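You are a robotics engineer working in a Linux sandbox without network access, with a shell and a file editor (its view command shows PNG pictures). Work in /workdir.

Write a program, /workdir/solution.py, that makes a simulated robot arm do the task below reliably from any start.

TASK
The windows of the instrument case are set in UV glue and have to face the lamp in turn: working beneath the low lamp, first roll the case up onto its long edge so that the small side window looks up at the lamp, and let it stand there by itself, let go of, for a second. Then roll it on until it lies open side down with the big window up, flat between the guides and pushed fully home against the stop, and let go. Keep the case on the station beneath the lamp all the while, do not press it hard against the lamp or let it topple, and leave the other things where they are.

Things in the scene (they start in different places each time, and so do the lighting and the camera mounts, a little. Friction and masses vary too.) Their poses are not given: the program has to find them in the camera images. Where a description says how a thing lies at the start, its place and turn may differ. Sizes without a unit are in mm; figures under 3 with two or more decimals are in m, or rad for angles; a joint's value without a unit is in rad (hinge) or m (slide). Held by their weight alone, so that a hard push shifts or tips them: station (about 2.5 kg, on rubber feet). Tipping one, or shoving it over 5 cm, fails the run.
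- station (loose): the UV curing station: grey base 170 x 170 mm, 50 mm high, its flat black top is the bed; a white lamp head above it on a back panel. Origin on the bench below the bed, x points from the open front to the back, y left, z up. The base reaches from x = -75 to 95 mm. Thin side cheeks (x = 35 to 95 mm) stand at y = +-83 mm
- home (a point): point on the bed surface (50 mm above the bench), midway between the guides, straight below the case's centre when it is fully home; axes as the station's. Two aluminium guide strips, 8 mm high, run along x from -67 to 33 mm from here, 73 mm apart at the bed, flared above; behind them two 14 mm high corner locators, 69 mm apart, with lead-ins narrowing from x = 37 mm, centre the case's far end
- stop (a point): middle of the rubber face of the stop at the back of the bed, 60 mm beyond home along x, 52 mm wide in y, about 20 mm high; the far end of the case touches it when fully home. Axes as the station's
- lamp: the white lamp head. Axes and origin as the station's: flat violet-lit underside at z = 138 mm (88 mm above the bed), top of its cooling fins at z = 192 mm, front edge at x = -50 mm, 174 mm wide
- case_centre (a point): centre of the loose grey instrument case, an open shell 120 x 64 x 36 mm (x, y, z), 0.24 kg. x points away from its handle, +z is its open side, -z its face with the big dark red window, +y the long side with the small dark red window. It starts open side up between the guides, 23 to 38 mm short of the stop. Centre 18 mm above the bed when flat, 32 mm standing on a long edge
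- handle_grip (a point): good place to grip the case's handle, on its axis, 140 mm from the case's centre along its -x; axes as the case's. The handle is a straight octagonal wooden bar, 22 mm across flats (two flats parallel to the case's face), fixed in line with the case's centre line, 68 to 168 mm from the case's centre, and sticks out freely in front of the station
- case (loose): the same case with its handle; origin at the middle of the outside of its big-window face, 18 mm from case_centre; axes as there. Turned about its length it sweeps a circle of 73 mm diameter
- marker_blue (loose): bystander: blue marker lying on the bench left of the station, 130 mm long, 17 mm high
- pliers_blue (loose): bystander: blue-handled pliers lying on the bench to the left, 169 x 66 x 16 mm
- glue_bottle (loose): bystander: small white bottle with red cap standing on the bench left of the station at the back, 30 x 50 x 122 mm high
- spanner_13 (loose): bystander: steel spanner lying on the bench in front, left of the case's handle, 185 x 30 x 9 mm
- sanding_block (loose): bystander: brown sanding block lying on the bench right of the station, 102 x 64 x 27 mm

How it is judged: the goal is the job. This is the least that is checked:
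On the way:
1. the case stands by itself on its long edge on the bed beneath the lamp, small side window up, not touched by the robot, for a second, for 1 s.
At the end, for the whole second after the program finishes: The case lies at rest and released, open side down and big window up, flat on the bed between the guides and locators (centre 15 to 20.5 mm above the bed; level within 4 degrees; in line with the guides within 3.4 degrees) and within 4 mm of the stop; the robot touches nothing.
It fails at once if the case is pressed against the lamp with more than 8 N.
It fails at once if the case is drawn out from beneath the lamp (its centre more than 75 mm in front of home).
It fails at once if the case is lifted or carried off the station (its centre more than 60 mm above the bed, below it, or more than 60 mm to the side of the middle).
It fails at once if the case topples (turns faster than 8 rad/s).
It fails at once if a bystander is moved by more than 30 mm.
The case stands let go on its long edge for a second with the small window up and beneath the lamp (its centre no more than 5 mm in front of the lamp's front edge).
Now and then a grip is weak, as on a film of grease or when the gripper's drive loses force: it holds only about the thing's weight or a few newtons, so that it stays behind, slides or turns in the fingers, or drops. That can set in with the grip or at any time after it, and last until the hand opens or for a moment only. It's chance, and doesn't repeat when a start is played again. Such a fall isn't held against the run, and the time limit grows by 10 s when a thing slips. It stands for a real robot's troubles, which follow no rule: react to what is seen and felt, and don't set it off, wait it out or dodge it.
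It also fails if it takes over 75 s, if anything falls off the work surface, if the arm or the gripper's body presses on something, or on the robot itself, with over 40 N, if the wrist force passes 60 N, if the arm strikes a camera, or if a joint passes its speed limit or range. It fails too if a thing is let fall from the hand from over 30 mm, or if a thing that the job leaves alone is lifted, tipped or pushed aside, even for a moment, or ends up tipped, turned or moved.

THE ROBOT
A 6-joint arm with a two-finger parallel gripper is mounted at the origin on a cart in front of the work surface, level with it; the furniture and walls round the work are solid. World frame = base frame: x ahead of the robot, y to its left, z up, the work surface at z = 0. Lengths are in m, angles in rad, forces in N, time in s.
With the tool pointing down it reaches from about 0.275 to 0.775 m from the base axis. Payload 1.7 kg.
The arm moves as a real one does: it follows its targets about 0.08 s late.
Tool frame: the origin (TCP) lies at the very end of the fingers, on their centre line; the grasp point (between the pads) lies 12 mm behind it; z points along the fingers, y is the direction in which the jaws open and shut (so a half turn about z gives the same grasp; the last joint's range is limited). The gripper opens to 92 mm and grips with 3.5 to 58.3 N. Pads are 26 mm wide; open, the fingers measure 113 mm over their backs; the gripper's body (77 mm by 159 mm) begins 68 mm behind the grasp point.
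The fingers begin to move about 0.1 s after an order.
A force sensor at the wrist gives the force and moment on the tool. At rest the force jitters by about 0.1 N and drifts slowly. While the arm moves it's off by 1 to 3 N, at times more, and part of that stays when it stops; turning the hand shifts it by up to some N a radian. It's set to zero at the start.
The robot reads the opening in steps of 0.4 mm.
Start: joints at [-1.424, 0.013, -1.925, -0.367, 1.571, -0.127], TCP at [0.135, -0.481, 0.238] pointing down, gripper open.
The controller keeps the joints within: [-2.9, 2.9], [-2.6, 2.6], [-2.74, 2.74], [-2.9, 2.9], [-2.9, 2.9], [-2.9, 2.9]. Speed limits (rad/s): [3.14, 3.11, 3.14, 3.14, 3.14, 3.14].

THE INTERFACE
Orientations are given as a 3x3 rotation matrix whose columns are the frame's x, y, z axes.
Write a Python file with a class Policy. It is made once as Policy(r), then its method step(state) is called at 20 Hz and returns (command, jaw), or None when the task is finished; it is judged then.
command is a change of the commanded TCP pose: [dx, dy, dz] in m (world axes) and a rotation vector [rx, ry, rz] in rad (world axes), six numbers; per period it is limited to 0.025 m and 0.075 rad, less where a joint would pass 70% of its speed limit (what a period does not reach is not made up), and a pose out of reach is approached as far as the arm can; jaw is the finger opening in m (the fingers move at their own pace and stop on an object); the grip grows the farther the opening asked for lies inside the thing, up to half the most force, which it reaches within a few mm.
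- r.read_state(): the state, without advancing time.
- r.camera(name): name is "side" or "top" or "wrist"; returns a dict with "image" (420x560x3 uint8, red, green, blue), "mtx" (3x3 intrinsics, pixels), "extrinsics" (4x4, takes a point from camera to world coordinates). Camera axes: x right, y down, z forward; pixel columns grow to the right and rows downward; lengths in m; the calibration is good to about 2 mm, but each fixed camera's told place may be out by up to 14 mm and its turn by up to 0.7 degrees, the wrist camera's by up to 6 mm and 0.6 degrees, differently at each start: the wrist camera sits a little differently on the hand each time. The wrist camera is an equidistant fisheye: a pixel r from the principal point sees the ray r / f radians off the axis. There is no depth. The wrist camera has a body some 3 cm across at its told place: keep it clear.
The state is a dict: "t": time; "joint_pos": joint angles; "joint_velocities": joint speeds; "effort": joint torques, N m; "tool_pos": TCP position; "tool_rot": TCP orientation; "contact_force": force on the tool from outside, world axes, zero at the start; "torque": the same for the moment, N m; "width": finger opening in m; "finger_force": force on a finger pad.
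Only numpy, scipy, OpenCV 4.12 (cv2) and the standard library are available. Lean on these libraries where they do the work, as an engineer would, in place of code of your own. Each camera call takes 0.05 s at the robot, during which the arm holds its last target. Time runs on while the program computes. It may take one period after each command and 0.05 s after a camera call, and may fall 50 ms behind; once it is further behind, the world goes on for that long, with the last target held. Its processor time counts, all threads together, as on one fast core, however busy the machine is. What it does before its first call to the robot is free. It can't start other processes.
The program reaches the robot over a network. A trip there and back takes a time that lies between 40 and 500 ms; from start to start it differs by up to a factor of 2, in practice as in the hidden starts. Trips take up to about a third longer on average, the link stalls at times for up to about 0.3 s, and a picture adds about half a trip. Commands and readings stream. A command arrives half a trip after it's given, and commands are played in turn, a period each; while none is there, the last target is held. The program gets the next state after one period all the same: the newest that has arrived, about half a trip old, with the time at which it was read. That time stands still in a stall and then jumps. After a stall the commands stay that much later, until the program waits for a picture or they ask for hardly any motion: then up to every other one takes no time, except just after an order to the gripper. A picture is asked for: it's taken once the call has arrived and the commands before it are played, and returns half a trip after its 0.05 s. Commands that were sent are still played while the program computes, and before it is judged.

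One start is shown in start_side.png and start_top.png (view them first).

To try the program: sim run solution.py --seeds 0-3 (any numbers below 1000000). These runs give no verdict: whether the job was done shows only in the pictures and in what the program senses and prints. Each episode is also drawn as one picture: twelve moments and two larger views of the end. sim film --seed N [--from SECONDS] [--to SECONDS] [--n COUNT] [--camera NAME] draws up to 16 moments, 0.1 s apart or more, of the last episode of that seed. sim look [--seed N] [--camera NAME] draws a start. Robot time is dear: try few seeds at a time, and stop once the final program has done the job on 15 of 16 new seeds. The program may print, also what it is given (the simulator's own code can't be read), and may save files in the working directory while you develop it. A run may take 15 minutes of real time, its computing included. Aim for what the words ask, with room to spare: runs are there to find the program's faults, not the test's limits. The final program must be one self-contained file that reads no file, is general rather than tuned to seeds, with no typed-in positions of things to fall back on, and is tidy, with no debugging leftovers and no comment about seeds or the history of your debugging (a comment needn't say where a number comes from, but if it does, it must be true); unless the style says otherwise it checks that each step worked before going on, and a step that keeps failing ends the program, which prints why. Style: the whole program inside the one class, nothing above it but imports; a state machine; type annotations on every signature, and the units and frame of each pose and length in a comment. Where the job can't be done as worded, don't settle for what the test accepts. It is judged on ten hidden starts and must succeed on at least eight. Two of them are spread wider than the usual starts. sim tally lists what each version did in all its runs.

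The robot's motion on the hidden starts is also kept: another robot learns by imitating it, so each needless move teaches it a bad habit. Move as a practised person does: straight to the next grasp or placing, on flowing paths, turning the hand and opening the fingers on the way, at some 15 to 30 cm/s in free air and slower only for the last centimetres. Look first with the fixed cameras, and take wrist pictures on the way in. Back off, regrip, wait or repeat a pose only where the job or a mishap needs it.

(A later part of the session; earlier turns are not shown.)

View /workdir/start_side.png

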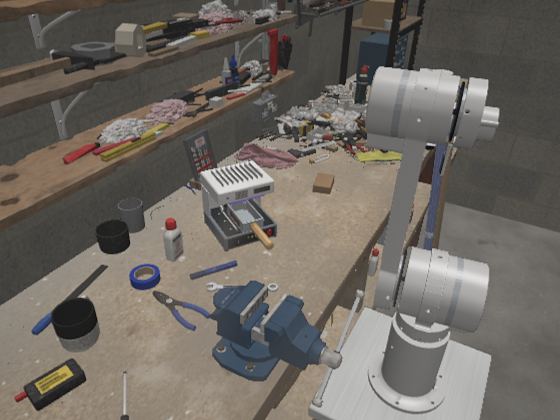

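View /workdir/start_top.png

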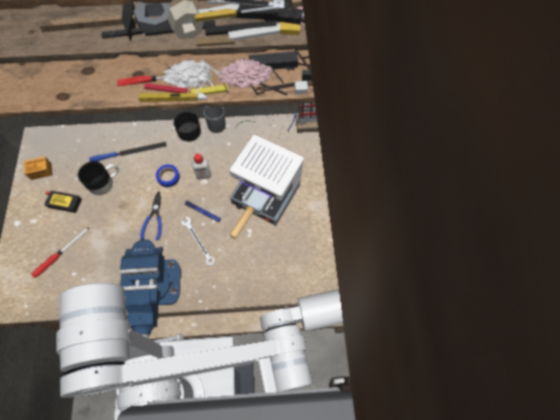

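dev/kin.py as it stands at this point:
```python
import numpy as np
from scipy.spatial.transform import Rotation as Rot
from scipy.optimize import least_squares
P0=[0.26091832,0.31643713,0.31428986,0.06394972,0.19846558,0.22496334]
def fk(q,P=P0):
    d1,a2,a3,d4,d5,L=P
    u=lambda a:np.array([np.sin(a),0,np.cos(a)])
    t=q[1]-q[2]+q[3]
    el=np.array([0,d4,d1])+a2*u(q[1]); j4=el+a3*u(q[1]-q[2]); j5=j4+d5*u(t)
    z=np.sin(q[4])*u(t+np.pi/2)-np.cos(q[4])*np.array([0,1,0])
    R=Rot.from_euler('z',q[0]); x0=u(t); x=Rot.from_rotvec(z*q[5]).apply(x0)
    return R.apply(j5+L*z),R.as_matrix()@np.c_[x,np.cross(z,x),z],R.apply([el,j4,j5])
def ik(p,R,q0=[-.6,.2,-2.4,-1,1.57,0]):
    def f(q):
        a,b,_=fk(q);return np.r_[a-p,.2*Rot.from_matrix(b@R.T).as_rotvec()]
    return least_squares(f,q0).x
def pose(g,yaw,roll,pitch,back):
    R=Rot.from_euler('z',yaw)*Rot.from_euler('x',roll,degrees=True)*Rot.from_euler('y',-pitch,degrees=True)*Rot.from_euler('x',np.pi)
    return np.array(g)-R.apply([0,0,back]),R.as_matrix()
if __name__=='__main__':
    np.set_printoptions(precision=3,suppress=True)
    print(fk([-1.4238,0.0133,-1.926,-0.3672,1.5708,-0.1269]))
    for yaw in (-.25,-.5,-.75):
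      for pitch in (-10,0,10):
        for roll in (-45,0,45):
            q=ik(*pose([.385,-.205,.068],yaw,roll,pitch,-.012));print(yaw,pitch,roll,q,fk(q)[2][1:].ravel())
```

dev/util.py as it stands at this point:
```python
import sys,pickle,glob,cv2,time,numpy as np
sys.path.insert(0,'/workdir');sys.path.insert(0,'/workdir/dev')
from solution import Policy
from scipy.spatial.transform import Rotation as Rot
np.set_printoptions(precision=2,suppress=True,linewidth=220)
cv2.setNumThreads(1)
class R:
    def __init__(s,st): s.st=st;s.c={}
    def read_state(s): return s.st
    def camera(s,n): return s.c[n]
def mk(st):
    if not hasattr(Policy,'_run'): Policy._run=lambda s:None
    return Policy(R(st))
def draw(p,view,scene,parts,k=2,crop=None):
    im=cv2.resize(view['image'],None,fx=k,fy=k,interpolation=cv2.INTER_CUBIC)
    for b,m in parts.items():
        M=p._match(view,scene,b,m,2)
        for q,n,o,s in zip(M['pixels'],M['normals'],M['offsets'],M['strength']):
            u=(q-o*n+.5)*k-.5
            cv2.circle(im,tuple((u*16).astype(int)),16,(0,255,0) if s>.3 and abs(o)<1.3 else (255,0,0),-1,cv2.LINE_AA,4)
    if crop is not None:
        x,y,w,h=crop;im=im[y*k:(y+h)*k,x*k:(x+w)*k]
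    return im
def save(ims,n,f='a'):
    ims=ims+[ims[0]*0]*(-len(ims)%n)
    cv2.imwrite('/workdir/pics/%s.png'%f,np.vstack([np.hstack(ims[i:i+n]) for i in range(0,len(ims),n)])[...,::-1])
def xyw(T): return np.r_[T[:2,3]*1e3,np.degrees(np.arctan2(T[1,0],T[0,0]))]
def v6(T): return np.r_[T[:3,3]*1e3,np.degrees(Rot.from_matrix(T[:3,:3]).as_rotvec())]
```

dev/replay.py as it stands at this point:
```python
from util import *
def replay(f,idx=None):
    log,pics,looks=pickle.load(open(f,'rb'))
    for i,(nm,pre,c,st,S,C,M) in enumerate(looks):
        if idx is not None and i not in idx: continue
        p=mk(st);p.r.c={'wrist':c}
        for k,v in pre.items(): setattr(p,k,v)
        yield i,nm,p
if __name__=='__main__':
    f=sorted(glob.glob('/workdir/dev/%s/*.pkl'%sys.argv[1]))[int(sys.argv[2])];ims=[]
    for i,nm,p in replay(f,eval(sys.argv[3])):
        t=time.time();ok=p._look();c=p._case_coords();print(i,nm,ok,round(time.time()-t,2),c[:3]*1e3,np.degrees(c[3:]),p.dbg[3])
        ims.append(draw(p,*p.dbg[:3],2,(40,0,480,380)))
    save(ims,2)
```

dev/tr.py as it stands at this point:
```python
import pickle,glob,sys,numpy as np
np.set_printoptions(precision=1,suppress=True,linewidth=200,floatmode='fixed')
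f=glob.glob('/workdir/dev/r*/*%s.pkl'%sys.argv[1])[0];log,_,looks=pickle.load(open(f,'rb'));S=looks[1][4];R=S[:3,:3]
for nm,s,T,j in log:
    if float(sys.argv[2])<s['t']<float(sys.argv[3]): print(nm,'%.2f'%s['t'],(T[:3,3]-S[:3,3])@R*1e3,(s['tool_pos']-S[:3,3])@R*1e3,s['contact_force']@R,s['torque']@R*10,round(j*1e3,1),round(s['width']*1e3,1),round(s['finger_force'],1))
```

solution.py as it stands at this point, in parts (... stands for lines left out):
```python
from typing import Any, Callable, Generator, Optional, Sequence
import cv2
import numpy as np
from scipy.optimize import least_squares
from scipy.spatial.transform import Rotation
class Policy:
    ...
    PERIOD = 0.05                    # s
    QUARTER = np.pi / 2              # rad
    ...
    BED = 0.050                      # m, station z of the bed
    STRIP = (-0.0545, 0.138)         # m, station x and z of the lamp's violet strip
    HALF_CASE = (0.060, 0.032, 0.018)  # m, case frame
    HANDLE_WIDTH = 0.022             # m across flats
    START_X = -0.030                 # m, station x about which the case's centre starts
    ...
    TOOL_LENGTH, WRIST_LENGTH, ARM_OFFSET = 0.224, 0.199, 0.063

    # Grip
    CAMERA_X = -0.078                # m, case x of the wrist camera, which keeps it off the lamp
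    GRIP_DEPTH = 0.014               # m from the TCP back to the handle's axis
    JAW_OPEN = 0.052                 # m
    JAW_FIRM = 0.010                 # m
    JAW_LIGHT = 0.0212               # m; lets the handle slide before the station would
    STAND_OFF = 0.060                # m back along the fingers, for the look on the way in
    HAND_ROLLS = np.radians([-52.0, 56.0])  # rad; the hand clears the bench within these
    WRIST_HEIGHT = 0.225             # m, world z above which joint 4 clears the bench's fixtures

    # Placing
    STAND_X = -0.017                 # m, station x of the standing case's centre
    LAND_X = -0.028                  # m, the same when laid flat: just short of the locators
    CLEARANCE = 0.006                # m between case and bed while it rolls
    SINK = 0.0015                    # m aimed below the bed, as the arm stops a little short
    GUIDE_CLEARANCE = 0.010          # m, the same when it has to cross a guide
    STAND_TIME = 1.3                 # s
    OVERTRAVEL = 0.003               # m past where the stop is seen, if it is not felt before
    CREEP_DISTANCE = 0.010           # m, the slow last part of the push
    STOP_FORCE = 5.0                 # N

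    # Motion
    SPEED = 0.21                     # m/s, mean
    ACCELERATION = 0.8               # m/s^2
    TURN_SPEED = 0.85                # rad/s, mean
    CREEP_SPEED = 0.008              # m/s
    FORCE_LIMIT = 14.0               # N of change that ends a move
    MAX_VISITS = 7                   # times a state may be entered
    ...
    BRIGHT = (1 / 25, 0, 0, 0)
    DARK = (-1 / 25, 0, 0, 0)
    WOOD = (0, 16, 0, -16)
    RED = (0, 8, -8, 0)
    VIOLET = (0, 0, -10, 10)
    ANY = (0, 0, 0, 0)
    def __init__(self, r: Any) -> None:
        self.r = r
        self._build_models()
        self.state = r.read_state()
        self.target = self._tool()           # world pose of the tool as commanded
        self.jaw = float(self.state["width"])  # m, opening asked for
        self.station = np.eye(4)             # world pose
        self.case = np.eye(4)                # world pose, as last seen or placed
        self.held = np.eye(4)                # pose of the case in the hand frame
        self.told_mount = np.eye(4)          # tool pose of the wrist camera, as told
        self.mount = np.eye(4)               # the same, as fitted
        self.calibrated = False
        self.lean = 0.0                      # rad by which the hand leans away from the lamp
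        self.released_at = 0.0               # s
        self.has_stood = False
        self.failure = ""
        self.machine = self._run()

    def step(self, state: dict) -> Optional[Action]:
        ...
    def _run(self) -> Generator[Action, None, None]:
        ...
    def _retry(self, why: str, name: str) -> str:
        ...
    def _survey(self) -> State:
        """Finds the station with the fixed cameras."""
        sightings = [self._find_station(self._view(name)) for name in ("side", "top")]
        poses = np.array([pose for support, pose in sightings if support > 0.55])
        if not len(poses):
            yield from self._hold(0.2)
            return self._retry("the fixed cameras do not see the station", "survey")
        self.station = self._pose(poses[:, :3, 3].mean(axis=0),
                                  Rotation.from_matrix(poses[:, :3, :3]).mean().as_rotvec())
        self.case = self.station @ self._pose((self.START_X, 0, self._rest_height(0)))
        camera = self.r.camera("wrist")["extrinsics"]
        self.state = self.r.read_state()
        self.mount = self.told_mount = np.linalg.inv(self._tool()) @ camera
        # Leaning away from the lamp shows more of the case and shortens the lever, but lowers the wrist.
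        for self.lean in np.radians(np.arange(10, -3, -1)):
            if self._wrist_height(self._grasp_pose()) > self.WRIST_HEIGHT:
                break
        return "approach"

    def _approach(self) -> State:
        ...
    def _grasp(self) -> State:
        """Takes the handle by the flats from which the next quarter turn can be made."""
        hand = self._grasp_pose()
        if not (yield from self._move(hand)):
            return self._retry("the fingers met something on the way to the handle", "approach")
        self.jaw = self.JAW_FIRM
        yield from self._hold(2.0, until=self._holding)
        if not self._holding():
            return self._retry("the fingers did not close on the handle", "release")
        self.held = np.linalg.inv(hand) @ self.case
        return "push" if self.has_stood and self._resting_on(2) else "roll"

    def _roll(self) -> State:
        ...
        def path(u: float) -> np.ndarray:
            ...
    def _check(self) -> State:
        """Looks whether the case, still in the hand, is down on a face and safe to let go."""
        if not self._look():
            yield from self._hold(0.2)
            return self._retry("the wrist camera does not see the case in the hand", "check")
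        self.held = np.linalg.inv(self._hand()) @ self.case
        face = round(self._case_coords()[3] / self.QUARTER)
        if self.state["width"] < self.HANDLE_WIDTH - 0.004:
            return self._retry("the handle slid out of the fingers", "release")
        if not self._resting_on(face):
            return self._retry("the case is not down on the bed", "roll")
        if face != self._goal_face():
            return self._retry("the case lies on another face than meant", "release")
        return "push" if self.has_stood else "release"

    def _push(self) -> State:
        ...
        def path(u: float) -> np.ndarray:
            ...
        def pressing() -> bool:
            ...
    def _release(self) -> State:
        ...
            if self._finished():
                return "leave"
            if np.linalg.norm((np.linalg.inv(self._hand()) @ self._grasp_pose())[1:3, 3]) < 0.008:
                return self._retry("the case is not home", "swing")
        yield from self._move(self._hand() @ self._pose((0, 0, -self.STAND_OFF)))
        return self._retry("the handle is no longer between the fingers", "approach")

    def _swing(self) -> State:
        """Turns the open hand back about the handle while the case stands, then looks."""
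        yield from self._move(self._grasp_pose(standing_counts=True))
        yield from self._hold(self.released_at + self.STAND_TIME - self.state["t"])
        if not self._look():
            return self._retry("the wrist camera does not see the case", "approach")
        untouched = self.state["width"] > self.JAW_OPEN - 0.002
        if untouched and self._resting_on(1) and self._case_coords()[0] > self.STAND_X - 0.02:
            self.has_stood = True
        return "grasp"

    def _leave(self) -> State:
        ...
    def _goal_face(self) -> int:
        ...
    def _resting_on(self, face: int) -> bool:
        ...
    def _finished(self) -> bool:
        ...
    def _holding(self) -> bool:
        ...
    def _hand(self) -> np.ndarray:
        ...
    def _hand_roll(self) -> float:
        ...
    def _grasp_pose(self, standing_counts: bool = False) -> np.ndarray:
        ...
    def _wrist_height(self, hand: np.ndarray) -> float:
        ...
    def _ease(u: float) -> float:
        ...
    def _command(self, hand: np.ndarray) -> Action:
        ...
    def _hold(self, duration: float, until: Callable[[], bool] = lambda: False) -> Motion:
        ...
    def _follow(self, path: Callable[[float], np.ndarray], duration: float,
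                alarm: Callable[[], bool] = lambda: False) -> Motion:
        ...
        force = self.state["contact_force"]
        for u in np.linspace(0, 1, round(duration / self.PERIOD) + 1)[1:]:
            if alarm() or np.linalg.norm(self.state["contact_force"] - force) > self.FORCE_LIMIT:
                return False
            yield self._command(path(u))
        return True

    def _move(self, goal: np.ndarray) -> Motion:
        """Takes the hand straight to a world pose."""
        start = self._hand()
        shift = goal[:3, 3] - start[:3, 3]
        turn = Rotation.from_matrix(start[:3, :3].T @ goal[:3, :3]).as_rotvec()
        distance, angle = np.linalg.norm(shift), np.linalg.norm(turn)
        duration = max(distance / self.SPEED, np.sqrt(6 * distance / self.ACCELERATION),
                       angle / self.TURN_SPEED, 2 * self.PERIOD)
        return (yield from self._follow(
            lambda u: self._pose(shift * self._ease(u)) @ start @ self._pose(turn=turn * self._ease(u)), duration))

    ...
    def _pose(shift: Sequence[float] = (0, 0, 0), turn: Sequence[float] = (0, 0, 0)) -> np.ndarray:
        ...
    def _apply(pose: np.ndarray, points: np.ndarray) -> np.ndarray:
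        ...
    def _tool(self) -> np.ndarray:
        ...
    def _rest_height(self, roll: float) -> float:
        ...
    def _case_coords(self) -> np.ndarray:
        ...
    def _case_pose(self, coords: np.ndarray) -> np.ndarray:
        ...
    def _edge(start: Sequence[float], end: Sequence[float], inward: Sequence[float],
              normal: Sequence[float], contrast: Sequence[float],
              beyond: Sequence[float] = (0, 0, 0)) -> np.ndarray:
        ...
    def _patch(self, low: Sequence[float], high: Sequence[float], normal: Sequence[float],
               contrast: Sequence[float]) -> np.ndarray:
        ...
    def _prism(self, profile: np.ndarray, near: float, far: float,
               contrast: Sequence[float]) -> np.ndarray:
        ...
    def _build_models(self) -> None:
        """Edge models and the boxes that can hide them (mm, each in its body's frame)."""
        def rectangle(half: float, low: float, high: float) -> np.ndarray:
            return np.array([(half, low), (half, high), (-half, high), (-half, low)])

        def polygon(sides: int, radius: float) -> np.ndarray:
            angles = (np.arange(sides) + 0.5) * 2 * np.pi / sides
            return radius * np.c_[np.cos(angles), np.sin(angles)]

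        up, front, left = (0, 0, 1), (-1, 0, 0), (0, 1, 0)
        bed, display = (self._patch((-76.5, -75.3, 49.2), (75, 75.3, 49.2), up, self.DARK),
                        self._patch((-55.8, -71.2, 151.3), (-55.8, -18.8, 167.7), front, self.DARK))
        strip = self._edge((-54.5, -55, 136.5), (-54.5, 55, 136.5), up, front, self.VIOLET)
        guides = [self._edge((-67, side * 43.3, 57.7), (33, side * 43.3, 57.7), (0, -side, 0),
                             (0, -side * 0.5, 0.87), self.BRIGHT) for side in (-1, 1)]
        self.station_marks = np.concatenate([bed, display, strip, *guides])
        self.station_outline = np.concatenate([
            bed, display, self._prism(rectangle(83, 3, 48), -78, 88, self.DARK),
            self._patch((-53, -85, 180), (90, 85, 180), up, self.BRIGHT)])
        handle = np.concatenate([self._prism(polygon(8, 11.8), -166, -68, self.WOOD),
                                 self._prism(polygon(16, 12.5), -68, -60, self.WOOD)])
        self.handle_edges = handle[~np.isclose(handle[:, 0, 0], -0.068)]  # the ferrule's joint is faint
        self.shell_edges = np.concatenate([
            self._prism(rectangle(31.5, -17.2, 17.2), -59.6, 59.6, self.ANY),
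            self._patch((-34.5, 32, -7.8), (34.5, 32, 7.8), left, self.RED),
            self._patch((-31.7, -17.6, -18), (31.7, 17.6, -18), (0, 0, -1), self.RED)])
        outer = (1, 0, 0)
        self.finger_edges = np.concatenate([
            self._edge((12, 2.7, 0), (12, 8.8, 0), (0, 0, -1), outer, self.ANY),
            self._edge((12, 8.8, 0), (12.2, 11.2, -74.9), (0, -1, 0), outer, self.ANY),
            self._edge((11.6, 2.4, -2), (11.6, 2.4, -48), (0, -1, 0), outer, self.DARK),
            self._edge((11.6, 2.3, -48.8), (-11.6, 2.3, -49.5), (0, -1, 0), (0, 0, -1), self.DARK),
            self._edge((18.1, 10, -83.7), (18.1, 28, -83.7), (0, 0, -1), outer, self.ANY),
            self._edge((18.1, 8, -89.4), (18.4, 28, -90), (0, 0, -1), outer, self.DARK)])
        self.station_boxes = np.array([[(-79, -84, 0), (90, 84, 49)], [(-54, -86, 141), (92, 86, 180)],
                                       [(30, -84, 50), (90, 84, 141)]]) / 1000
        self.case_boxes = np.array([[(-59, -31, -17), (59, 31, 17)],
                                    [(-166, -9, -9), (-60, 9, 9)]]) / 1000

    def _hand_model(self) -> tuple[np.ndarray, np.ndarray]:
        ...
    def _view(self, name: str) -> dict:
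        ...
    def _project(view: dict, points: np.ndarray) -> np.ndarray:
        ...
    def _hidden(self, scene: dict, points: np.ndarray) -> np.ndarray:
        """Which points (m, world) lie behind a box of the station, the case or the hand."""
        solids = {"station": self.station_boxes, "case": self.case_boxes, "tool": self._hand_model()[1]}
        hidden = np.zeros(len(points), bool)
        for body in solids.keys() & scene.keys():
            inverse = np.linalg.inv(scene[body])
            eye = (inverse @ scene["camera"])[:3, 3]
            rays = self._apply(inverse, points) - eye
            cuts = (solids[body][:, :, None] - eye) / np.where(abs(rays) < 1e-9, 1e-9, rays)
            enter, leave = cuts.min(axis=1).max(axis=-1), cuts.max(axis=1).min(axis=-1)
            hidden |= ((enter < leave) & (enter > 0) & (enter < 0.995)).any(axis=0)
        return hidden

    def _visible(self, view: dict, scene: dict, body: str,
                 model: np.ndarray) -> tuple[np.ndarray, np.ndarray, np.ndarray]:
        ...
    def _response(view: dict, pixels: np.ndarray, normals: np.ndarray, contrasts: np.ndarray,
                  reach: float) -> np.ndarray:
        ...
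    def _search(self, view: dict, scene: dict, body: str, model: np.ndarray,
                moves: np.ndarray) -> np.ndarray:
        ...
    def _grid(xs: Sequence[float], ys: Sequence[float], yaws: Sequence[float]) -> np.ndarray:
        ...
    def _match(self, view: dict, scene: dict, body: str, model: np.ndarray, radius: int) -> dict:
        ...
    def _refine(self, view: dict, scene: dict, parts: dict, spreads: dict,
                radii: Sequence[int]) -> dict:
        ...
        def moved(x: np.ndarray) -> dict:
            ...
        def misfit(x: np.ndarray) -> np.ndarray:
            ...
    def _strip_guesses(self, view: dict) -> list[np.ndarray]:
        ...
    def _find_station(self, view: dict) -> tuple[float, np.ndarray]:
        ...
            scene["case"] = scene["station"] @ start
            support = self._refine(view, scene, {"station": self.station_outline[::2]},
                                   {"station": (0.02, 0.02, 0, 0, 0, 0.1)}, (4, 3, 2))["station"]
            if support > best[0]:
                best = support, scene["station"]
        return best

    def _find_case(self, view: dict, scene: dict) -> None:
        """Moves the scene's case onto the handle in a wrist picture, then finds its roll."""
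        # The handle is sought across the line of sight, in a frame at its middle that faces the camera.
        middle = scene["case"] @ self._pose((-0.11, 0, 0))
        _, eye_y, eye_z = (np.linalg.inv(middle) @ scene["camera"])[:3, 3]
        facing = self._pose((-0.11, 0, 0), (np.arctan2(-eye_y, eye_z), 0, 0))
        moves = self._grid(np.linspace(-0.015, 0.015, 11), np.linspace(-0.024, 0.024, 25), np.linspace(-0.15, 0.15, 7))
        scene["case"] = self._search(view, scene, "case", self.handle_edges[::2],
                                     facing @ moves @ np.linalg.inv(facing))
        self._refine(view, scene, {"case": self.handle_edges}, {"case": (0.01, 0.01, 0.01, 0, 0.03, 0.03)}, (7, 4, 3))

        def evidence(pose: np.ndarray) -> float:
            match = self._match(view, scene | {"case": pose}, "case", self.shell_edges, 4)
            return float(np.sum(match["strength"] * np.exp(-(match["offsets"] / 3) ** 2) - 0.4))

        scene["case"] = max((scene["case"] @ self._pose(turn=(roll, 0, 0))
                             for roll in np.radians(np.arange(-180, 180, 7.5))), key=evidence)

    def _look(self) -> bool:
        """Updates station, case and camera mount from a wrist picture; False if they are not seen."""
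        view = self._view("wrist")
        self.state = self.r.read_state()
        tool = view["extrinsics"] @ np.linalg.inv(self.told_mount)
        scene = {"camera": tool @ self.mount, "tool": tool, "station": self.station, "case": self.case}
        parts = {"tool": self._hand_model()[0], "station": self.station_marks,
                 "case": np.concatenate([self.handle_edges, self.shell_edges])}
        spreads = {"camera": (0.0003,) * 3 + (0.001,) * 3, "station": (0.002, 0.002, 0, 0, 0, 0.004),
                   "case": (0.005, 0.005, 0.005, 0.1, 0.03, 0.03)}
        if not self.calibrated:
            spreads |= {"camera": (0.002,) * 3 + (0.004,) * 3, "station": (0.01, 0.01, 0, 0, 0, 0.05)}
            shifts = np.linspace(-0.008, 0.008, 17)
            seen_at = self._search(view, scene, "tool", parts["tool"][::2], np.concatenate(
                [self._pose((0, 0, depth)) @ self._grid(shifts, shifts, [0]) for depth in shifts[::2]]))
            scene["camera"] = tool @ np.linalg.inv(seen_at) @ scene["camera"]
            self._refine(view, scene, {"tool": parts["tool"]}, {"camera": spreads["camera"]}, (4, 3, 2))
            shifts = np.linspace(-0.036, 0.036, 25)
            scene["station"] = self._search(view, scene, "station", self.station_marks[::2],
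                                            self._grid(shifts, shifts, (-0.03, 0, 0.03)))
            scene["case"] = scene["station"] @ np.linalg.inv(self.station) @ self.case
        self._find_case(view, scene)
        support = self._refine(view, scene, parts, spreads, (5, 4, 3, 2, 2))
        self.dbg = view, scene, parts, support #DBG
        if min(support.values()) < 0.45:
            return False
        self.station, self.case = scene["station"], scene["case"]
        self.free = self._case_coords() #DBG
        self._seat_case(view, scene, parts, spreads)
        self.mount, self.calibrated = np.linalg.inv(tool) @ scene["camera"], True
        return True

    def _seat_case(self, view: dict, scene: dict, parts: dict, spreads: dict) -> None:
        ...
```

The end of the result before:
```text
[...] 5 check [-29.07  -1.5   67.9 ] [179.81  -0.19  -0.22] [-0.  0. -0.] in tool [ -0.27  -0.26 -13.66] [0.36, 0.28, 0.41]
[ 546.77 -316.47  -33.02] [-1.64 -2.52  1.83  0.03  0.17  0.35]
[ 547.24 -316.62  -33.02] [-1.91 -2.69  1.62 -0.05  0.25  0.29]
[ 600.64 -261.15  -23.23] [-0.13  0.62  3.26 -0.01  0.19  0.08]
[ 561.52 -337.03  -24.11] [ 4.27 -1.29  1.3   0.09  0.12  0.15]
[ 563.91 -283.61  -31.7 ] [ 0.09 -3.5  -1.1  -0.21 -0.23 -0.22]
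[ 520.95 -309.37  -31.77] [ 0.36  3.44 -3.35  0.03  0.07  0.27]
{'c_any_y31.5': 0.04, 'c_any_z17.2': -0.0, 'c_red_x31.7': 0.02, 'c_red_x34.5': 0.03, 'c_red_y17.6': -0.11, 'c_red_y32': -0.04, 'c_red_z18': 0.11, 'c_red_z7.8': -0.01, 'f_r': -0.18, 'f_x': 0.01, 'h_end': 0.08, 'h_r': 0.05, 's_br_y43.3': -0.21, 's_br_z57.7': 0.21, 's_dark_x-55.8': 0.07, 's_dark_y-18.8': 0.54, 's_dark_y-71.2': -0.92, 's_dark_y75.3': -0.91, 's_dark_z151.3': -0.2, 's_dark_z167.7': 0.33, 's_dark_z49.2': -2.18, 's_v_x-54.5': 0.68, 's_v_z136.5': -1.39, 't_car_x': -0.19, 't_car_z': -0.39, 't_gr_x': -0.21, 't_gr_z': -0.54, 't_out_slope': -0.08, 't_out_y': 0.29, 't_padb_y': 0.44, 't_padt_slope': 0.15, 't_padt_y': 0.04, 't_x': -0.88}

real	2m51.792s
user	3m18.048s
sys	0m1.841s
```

```bash
cd /workdir/dev; sed -i 's/^P0=.*/P0=[0.25958,0.31561,0.31352,0.06324,0.19934,0.22401]/' kin.py; python3 - <<'E'
from replay import *
from kin import fk,ik,pose
np.set_printoptions(precision=3)
for roll in(-25,-30,-35,-40):
    pp,R=pose([.385,-.205,.068],-.5,roll,30,.06);q=ik(pp+[.024,-.012,.003],R,[-.6,.5,-2.6,-2,1.5,0]);print(roll,q,fk(q)[2][1])
# wrist position for the starts seen so far
for f in sorted(glob.glob('d0/*.pkl')):
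    d=pickle.load(open(f,'rb'));p=mk(d['state']);p.r.c=d;list(p._survey());o=[]
    for l in(0,4,8):
        p.lean=np.radians(l);T=p._grasp_pose()@p._pose((0,0,.014));q=ik(T[:3,3],T[:3,:3]);o+=[fk(q)[2][1],round(q[2],2)]
    print(xyw(p.station).round(),*o)
# screws
f=glob.glob('r2/*380187.pkl')[0]
for i,nm,p in replay(f,[6]):
    p._look();v,sc,_,_=p.dbg;E=np.linalg.inv(p.station)@sc['camera']
    for u,w,z in [(1632-960,48,.051),(1642-960,255,.051),(1572-960,339,.058),(1587-960,339,.058),(1655-960,255,.051)]:
        q=(np.array([u/2+40-.25,w/2-.25])-v['mtx'][:2,2])/v['mtx'][0,0];r=np.linalg.norm(q);d=E[:3,:3]@np.r_[q/r*np.sin(r),np.cos(r)]
        print((E[:3,3]+d*(z-E[2,3])/d[2])*1e3)
    print(E[:3,3])
E
```

```text
-25 [-0.359  0.668 -2.588 -2.2    1.123 -0.097] [0.172 0.003 0.196]
-30 [-0.303  0.704 -2.565 -2.193  1.021 -0.089] [0.176 0.011 0.189]
-35 [-0.251  0.742 -2.539 -2.182  0.922 -0.082] [0.18  0.019 0.182]
-40 [-0.205  0.782 -2.512 -2.168  0.826 -0.075] [0.184 0.026 0.174]
[ 552. -330.  -24.] [ 0.27  -0.045  0.221] -2.26 [ 0.266 -0.044  0.201] -2.26 [ 0.265 -0.044  0.18 ] -2.24
[ 543. -304.  -33.] [ 0.294 -0.026  0.268] -2.19 [ 0.286 -0.024  0.251] -2.22 [ 0.28  -0.022  0.231] -2.24
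[ 577. -272.  -31.] [ 0.319 -0.011  0.276] -2.1 [ 0.311 -0.008  0.259] -2.13 [ 0.304 -0.006  0.239] -2.15
[ 608. -272.  -23.] [ 0.312 -0.017  0.243] -2.12 [ 0.307 -0.016  0.224] -2.14 [ 0.303 -0.015  0.203] -2.14
[ 511. -301.  -32.] [ 0.256 -0.021  0.26 ] -2.33 [ 0.249 -0.018  0.241] -2.35 [ 0.244 -0.016  0.221] -2.36
[ 568. -284.  -28.] [ 0.297 -0.018  0.258] -2.18 [ 0.29  -0.016  0.24 ] -2.2 [ 0.285 -0.014  0.219] -2.22
[ 583. -154.  -29.] [0.32  0.061 0.301] -2.07 [0.31  0.062 0.288] -2.11 [0.301 0.062 0.272] -2.14
[ 551. -232.  -20.] [0.243 0.01  0.24 ] -2.37 [0.238 0.011 0.22 ] -2.38 [0.234 0.012 0.199] -2.38
[ 551. -290.  -28.] [ 0.28  -0.02   0.254] -2.24 [ 0.273 -0.017  0.235] -2.26 [ 0.268 -0.016  0.214] -2.27
[ 562. -193.  -19.] [0.252 0.03  0.256] -2.34 [0.245 0.032 0.237] -2.36 [0.24  0.032 0.217] -2.37
[ 538. -337.  -27.] [ 0.267 -0.046  0.23 ] -2.27 [ 0.263 -0.045  0.21 ] -2.28 [ 0.261 -0.044  0.189] -2.27
[ 555. -205.  -32.] [0.303 0.032 0.296] -2.15 [0.294 0.034 0.282] -2.18 [0.285 0.035 0.266] -2.22
[ 568. -303.  -28.] [ 0.298 -0.029  0.252] -2.17 [ 0.292 -0.027  0.233] -2.19 [ 0.287 -0.026  0.212] -2.2
[ 588. -280.  -17.] [ 0.274 -0.025  0.21 ] -2.25 [ 0.272 -0.024  0.19 ] -2.24 [ 0.271 -0.025  0.17 ] -2.22
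[ -5.816 -52.002  51.   ]
[-50.373 -51.753  51.   ]
[-66.904 -39.576  58.   ]
[-66.997 -43.146  58.   ]
[-50.624 -54.676  51.   ]
[-0.074 -0.122  0.174]
```

```bash
cd /workdir; python3 - <<'E'
s=open('solution.py').read()
def rep(a,b):
    global s
    assert a in s,a
    s=s.replace(a,b)
def between(a,b,new):
    global s
    i=s.index(a);j=s.index(b,i);s=s[:i]+new+s[j:]
between("        up, front, left =","        self.station_boxes",'''        up, down, front, back, left = (0, 0, 1), (0, 0, -1), (-1, 0, 0), (1, 0, 0), (0, 1, 0)
        bed = self._prism(rectangle(74.4, 47, 50), -76.5, 75, self.DARK)
        bed = bed[bed[:, 0, 0] < 0.03]
        display = self._patch((-55.7, -72.1, 151.1), (-55.7, -18.3, 168), front, self.DARK)
        marks = [bed, display, self._edge((-53.8, -55, 135.1), (-53.8, 55, 135.1), up, front, self.VIOLET)]
        for side in (-1, 1):
            marks.append(self._edge((-67, side * 43.1, 57.9), (33, side * 43.1, 57.9), (0, -side, 0),
                                    (0, -side * 0.5, 0.87), self.BRIGHT))
            for x in (-50.4, -5.5):
                screw = np.c_[polygon(8, 3.1) + (x, side * 51.9), np.full(8, 51)]
                marks += [self._edge(a, b, np.cross(up, b - a) / np.linalg.norm(b - a), up, self.BRIGHT)
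                          for a, b in zip(screw, np.roll(screw, -1, axis=0))]
        self.station_marks = np.concatenate(marks)
        self.station_outline = np.concatenate([
            bed, display, self._prism(rectangle(83, 3, 47), -78, 88, self.DARK),
            self._patch((-53, -85, 180), (90, 85, 180), up, self.BRIGHT)])
        handle = np.concatenate([self._prism(polygon(8, 11.85), -166, -68, self.WOOD),
                                 self._prism(polygon(16, 12.3), -68, -60, self.WOOD)])
        self.handle_edges = handle[~np.isclose(handle[:, 0, 0], -0.068)]  # the ferrule's joint is faint
        self.shell_edges = np.concatenate([
            self._prism(rectangle(31.5, -17.2, 17.2), -59.6, 59.6, self.ANY),
            self._patch((-34.5, 32, -7.8), (34.5, 32, 7.8), left, self.RED),
            self._patch((-31.7, -17.5, -18), (31.7, 17.5, -18), down, self.RED)])
        inner = (0, -1, 0)
        self.finger_edges = np.concatenate([  # y counts from the pad's face
            self._edge((11.1, 2.7, 0), (11.1, 8.8, 0), down, back, self.ANY),
            self._edge((11.1, 9.1, 0), (11.3, 11.4, -74.9), inner, back, self.ANY),
            self._edge((10.7, 2.4, -2), (10.7, 2.6, -48), inner, back, self.DARK),
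            self._edge((11.6, 2.7, -48.8), (-11.6, 2.7, -49.5), inner, down, self.DARK),
            self._edge((17, 10, -84.1), (17, 28, -84.1), down, back, self.ANY),
            self._edge((17, 8, -89.9), (17.3, 28, -90.5), down, back, self.DARK)])
''')
rep("[(-79, -84, 0), (90, 84, 49)], [(-54, -86, 141), (92, 86, 180)],","[(-79, -84, 0), (90, 84, 46.5)], [(-54, -86, 141), (92, 86, 180)],\n                                       [(-53, -56, 135.5), (60, 56, 141)],")
between("    def _find_case(","    def _look(",'''    def _find_case(self, view: dict, scene: dict) -> None:
        """Moves the scene's case onto the handle in a wrist picture, then finds its roll."""
        # The handle is sought across the line of sight, in a frame at its middle that faces the camera.
        _, eye_y, eye_z = (np.linalg.inv(scene["case"]) @ scene["camera"])[:3, 3]
        facing = self._pose((-0.11, 0, 0), (np.arctan2(-eye_y, eye_z), 0, 0))
        moves = self._grid([0], np.linspace(-0.024, 0.024, 33), np.linspace(-0.18, 0.18, 19))
        lengthwise = abs(self.handle_edges[:, 1, 0]) > 0.5
        sides, ends = self.handle_edges[lengthwise], self.handle_edges[~lengthwise]
        scene["case"] = self._search(view, scene, "case", sides, facing @ moves @ np.linalg.inv(facing))
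        self._refine(view, scene, {"case": sides}, {"case": (0, 0.01, 0.01, 0, 0.02, 0.02)}, (8, 4))
        scene["case"] = self._search(view, scene, "case", ends, self._grid(np.linspace(-0.04, 0.04, 161), [0], [0]))
        self._refine(view, scene, {"case": self.handle_edges}, {"case": (0.01, 0.01, 0.01, 0, 0.02, 0.02)}, (4, 3))

        def evidence(pose: np.ndarray) -> float:
            match = self._match(view, scene | {"case": pose}, "case", self.shell_edges, 4)
            return float(np.sum(match["strength"] * np.exp(-(match["offsets"] / 3) ** 2) - 0.3))

        scene["case"] = max((scene["case"] @ self._pose(turn=(roll, 0, 0))
                             for roll in np.radians(np.linspace(-105, 105, 29))), key=evidence)

''')
between('''            shifts = np.linspace(-0.036''','''        self._find_case(view, scene)''','''            shifts = np.linspace(-0.036, 0.036, 25)
            scene["station"] = self._search(view, scene, "station", self.station_marks[::2],
                                            self._grid(shifts, shifts, (-0.03, 0, 0.03)))
            self._refine(view, scene, {"station": self.station_marks}, {"station": spreads["station"]}, (6, 4))
        else:
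            moves = self._grid(np.linspace(-0.003, 0.018, 29), np.linspace(-0.004, 0.004, 9), (-0.015, 0, 0.015))
            scene["station"] = self._search(view, scene, "station", self.station_marks, moves)
        scene["case"] = scene["station"] @ np.linalg.inv(self.station) @ self.case
''')
rep("JAW_LIGHT = 0.0212               # m; lets the handle slide before the station would","JAW_LIGHT = 0.0219               # m; lets the case find its own way between the locators")
rep("WRIST_HEIGHT = 0.225  ","WRIST_HEIGHT = 0.200  ")
rep("np.arange(10, -3, -1)","np.arange(5, -3, -1)")
rep("SINK = 0.0015  ","SINK = 0.0006  ")
rep("OVERTRAVEL = 0.003  ","OVERTRAVEL = 0.001  ")
rep('''        self.held = np.linalg.inv(hand) @ self.case
''','''        # The pads centre the handle across the jaws; otherwise it lies where the hand really is.
        error = (np.linalg.inv(self.target) @ self._tool())[:3, 3]
        self.held = self._pose(error * (-1, 0, -1)) @ np.linalg.inv(hand) @ self.case
''')
between('''        self.held = np.linalg.inv(self._hand()) @ self.case''','''    def _swing''','''        slid = (np.linalg.inv(self._hand() @ self.held) @ self.case)[0, 3]
        self.held = np.linalg.inv(self._hand()) @ self.case
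        face = round(self._case_coords()[3] / self.QUARTER)
        if self.state["width"] < self.HANDLE_WIDTH - 0.004:
            return self._retry("the handle slid out of the fingers", "release")
        if not self._resting_on(face):
            return self._retry("the case is not down on the bed", "roll")
        if face != self._goal_face() or abs(slid) > 0.005:
            return self._retry("the case slipped in the fingers", "release")
        return "push" if self.has_stood else "release"

    def _push(self) -> State:
        """Centres the case and slides it along the guides, in a light grip, up to the stop."""
        start = self._case_coords()
        self.held = np.linalg.inv(self._hand()) @ self.case
        travel = max(self.OVERTRAVEL - start[0], self.OVERTRAVEL)
        quick = max(0.0, travel - self.CREEP_DISTANCE)
        force = self.state["contact_force"]
        self.jaw = self.JAW_LIGHT

        def path(u: float) -> np.ndarray:
            coords = start.copy()
            coords[0] += quick * self._ease(min(1, 1.4 * u)) + (travel - quick) * u
            coords[[1, 5]] *= 1 - self._ease(min(1, 3 * u))
            return self._case_pose(coords) @ np.linalg.inv(self.held)

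        def pressing() -> bool:
            return (force - self.state["contact_force"]) @ self.station[:3, 0] > self.STOP_FORCE

        yield from self._follow(path, max(0.6, (travel - quick) / self.CREEP_SPEED), pressing)
        yield from self._hold(0.15)
        self.case = self._hand() @ self.held
        return "release"

    def _release(self) -> State:
        """Opens the fingers, gently at first, and sees to what is to be done next."""
        for self.jaw in (0.0218, 0.0225, 0.0235, 0.0245):
            yield from self._hold(self.PERIOD)
        self.jaw = self.JAW_OPEN
        yield from self._hold(0.2)
        if not self.has_stood and self._resting_on(1):
            return "swing"
        yield from self._hold(0.1)
        if self._look():
            if self._finished():
                return "leave"
            if np.linalg.norm((np.linalg.inv(self._hand()) @ self._grasp_pose())[1:3, 3]) < 0.008:
                return self._retry("the case is not yet where it belongs", "grasp")
        yield from self._move(self._hand() @ self._pose((0, 0, -self.STAND_OFF)))
        return self._retry("the handle is not seen between the fingers", "approach")

''')
rep('''        yield from self._move(self._grasp_pose(standing_counts=True))
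        yield from self._hold(self.released_at + self.STAND_TIME - self.state["t"])
''','''        yield from self._move(self._grasp_pose(standing_counts=True), self.STAND_TIME)
''')
rep("        self.released_at = 0.0               # s\n","")
rep('''    def _move(self, goal: np.ndarray) -> Motion:
        """Takes the hand straight to a world pose."""''','''    def _move(self, goal: np.ndarray, least_time: float = 0.1) -> Motion:
        """Takes the hand straight to a world pose, in no less than a time (s)."""''')
rep("angle / self.TURN_SPEED, 2 * self.PERIOD)","angle / self.TURN_SPEED, least_time)")
open('solution.py','w').write(s)
E
cd dev; cat > all.py <<'E'
from replay import *
from multiprocessing import Pool
def one(f):
    o=[f]
    for i,nm,p in replay(f,range(int(sys.argv[1]))):
        t=time.time();ok=p._look();c=p._case_coords();fr=getattr(p,'free',c)
        o.append(' '.join(map(str,(i,nm.ljust(8),ok,round(time.time()-t,2),(c[:3]*1e3).round(1),np.degrees(c[3:]).round(1),'free',(fr[1:3]*1e3).round(1),np.degrees(fr[3:]).round(1),xyw(p.station).round(1),[round(v,2) for v in p.dbg[3].values()]))))
    return '\n'.join(o)
if __name__=='__main__':
    print('\n'.join(Pool(4).map(one,[f for t in sys.argv[2:] for f in sorted(glob.glob('/workdir/dev/%s/*.pkl'%t))])))
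E
OMP_NUM_THREADS=1 python3 all.py 8 rd r2
```

```text
/workdir/dev/rd/1.pkl
0 approach True 1.27 [-26.1   1.4  68. ] [0.  0.  0.5] free [ 0.5 65.5] [-1.4  2.  -0.2] [ 546.4 -316.9  -33. ] [0.98, 0.98, 0.87]
1 approach True 0.93 [-26.3   1.9  68. ] [0.  0.  0.5] free [ 1.8 67.6] [-0.1  0.3  0.5] [ 546.5 -316.9  -32.9] [1.0, 1.0, 0.96]
2 approach True 0.97 [-26.3   1.9  68. ] [0.  0.  0.9] free [ 0.9 66.9] [-0.2  0.7  0.3] [ 546.7 -317.   -33.2] [0.99, 0.83, 0.91]
3 approach True 0.79 [-26.5   0.8  68. ] [0.  0.  0.1] free [ 0.1 67.2] [-2.1  0.4 -0.2] [ 546.2 -316.5  -33.1] [0.99, 1.0, 0.9]
/workdir/dev/r2/1799218624284325713.pkl
0 approach True 1.05 [-36.7  -0.3  68. ] [ 0.   0.  -0.4] free [-0.8 67.4] [-0.4  0.1 -0.5] [ 600.2 -261.5  -23.5] [1.0, 0.99, 1.0]
1 check    True 0.74 [-18.   -2.5  82. ] [90.   0.  -0.7] free [-1.  80.6] [90.9  0.3 -0.5] [ 600.3 -260.7  -23. ] [1.0, 0.99, 0.99]
2 swing    True 0.78 [-17.2  -2.2  82. ] [90.  0.  0.] free [-2.1 82.2] [89.  -0.3  0.2] [ 600.5 -261.6  -23.3] [1.0, 0.99, 0.98]
3 check    True 0.66 [-27.8  -1.5  68. ] [180.    0.   -0.2] free [-0.9 67.3] [180.1  -0.   -0.3] [ 600.4 -261.4  -23.4] [1.0, 1.0, 0.97]
4 release  True 0.66 [-13.4  -3.6  68. ] [180.    0.   -0.6] free [-2.6 66.9] [180.5   0.   -0.7] [ 605.5 -262.9  -23.2] [1.0, 0.99, 0.99]
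5 approach True 0.69 [-13.   -3.3  68. ] [180.    0.   -0.7] free [-1.5 66.5] [180.9   0.3  -0.4] [ 604.7 -262.7  -23.1] [0.98, 0.98, 0.99]
6 release  True 0.76 [-13.2  -3.4  68. ] [180.   0.  -1.] free [-2.5 67.2] [180.5  -0.   -1.1] [ 606.  -263.2  -23.2] [0.99, 1.0, 0.99]
7 approach True 0.88 [-12.8  -2.9  68. ] [180.   0.  -1.] free [-1.8 67. ] [180.5   0.2  -0.8] [ 605.2 -262.9  -23.1] [1.0, 0.97, 0.99]
/workdir/dev/r2/1799218624320353915.pkl
0 approach True 0.94 [-31.5  -1.8  68. ] [0. 0. 1.] free [-4.6 63.5] [0.7 1.3 0.4] [ 561.4 -337.3  -24.1] [0.92, 0.93, 0.95]
1 check    True 0.7 [-15.7  -2.9  82. ] [90.   0.  -1.2] free [-2.5 81.5] [90.   0.7 -0.3] [ 561.2 -336.3  -23.8] [0.99, 0.99, 0.91]
2 swing    True 0.64 [-16.5  -2.7  82. ] [90.   0.   0.2] free [-3.1 80.8] [89.3  0.2  0.2] [ 561.4 -337.3  -24.1] [0.95, 0.98, 1.0]
3 check    True 0.6 [-29.   -2.5  68. ] [180.    0.    0.1] free [-0.9 66.6] [180.8  -0.2  -0.3] [ 561.4 -336.7  -24.1] [0.98, 1.0, 0.95]
4 release  True 0.67 [-13.3  -3.   68. ] [180.    0.   -0.4] free [-1.8 66.8] [180.8  -0.   -0.7] [ 566.7 -339.   -24. ] [0.98, 0.98, 0.99]
5 swing    True 0.65 [-13.4  -3.   68. ] [180.    0.   -0.5] free [-1.7 66.7] [180.7  -0.   -0.7] [ 566.7 -338.8  -24. ] [0.98, 0.96, 1.0]
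6 approach True 0.69 [-12.6  -2.8  68. ] [180.    0.   -0.7] free [-0.8 66.4] [181.1   0.1  -0.4] [ 565.9 -338.9  -24. ] [1.0, 0.97, 0.98]
7 approach True 0.74 [-12.6  -2.8  68. ] [180.    0.   -0.7] free [-1.5 66.9] [180.6  -0.   -0.6] [ 565.9 -338.9  -24. ] [0.99, 0.96, 0.98]
/workdir/dev/r2/1799218624675380187.pkl
0 approach True 1.0 [-29.2   0.9  68. ] [ 0.   0.  -0.7] free [ 0.2 67.5] [-0.6  0.1 -0.9] [ 564.  -283.6  -31.7] [0.99, 0.99, 0.93]
1 check    True 0.7 [-17.9  -0.6  82. ] [90.   0.  -0.2] free [ 1.1 80.2] [90.3  0.5  0.2] [ 563.7 -283.6  -31.5] [0.99, 0.91, 0.89]
2 swing    True 0.72 [-17.   -1.7  82. ] [90.   0.  -0.2] free [-1.5 82.1] [89.3  0.2 -0.3] [ 563.9 -283.8  -31.7] [0.98, 0.99, 0.91]
3 check    True 0.9 [-28.2  -1.   68. ] [180.    0.   -0.3] free [-0.9 67.5] [179.7  -0.1  -0.7] [ 563.9 -283.1  -31.3] [1.0, 0.95, 0.94]
4 release  True 0.88 [-6.5 -2.9 68. ] [180.    0.   -0.4] free [-2.5 67.6] [180.1   0.2  -0. ] [ 564.  -283.7  -31.5] [0.99, 0.87, 0.94]
5 swing    True 0.88 [-6.5 -2.8 68. ] [180.    0.   -0.3] free [-2.6 67.8] [180.    0.2  -0.1] [ 564.  -283.7  -31.6] [0.99, 0.88, 0.93]
6 release  True 0.88 [-0.4 -2.8 68. ] [180.    0.   -0.4] free [-2.9 68.1] [179.9   0.2  -0.3] [ 564.5 -283.9  -31.4] [1.0, 0.97, 0.93]
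/workdir/dev/r2/1799218624752210245.pkl
0 approach True 0.8 [-29.3  -0.8  68. ] [ 0.   0.  -0.5] free [-4.2 62.7] [ 0.3  2.2 -2. ] [ 520.7 -309.8  -31.8] [0.99, 0.8, 0.9]
1 check    True 0.63 [-15.2  -1.1  82. ] [90.   0.  -0.4] free [-1.2 81.8] [90.8  0.9  0.3] [ 520.5 -309.3  -31.7] [1.0, 0.95, 0.91]
2 swing    True 0.64 [-16.2  -2.5  82. ] [90.  0.  0.] free [-2.2 82.1] [89.2  0.7 -0.5] [ 520.9 -309.8  -31.8] [0.99, 0.99, 0.96]
3 check    True 0.58 [-29.1  -1.6  68. ] [180.    0.    0.1] free [-1.6 68. ] [179.7  -0.3  -0. ] [ 520.8 -310.1  -32.1] [1.0, 1.0, 0.95]
4 release  True 0.71 [-21.2  -2.6  68. ] [180.    0.   -0.8] free [-2.5 68. ] [180.2  -0.1  -0.9] [ 520.5 -309.4  -31.5] [1.0, 0.82, 0.97]
5 swing    True 0.7 [-21.6  -2.8  68. ] [180.    0.   -0.8] free [-2.6 67.7] [180.1   0.1  -1. ] [ 520.7 -309.2  -31.5] [1.0, 0.94, 0.97]
6 release  True 0.74 [-13.3  -3.1  68. ] [180.    0.   -0.6] free [-2.3 67.3] [180.4   0.2  -0.5] [ 523.8 -311.4  -31.8] [0.99, 0.93, 0.98]
7 approach True 0.73 [-12.8  -2.7  68. ] [180.    0.   -0.6] free [-1.2 66.7] [180.6   0.1  -0.4] [ 523.  -311.1  -31.7] [0.99, 0.98, 0.99]
```

```bash
cd /workdir/dev; cat > jerr.py <<'E'
from util import *
from kin import fk,ik
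f=glob.glob('r*/*%s.pkl'%sys.argv[1])[0];log,_,looks=pickle.load(open(f,'rb'));log=[l for l in log if l[1]['t']<float(sys.argv[2])]
t=np.array([l[1]['t'] for l in log]);q=np.array([l[1]['joint_pos'] for l in log]);qc=np.array([ik(l[2][:3,3],l[2][:3,:3],l[1]['joint_pos']) for l in log])
W,H=1900,220;im=np.full((6*H,W,3),255,np.uint8)
tt=np.arange(0,t[-1],.01)
def lag(d,tau):
    from scipy.signal import lfilter
    ti=np.repeat(t,2)+np.tile([0,.05],len(t));qi=np.stack([np.vstack([qc[:1],qc[:-1]]),qc],1).reshape(-1,6);ti=np.maximum.accumulate(ti)
    x=np.array([np.interp(tt-d,ti,qi[:,j]) for j in range(6)]).T;a=np.exp(-.01/tau);return lfilter([1-a],[1,-a],x-x[0],axis=0)+x[0]
def err(d,tau): y=lag(d,tau);return q-np.array([np.interp(t,tt,y[:,j]) for j in range(6)]).T
best=min((np.abs(err(d,tau)[t>3]).mean(),d,tau) for d in np.arange(0.05,.3,.005) for tau in(.01,.03,.05,.07));print(best);e=err(*best[1:])
v=np.gradient(qc,axis=0)*20
for j in range(6):
    cv2.line(im,(0,j*H+H//2),(W,j*H+H//2),(200,200,200))
    for y,c in((np.clip(e[:,j]/.008,-1,1),(255,0,0)),(np.tanh(v[:,j]/.1)*.8,(0,0,255))):
        cv2.polylines(im,[np.c_[t/t[-1]*W,j*H+H/2-y*H/2].astype(np.int32)],False,c,1,cv2.LINE_AA)
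for k in range(int(t[-1])): cv2.putText(im,str(k),(int(k/t[-1]*W),12),0,.5,(0,0,0))
cv2.imwrite('../pics/a.png',im[...,::-1])
E
python3 jerr.py 380187 20
```

View /workdir/pics/a.png

```text
(np.float64(0.0016135443217086926), np.float64(0.11999999999999997), 0.03)
```

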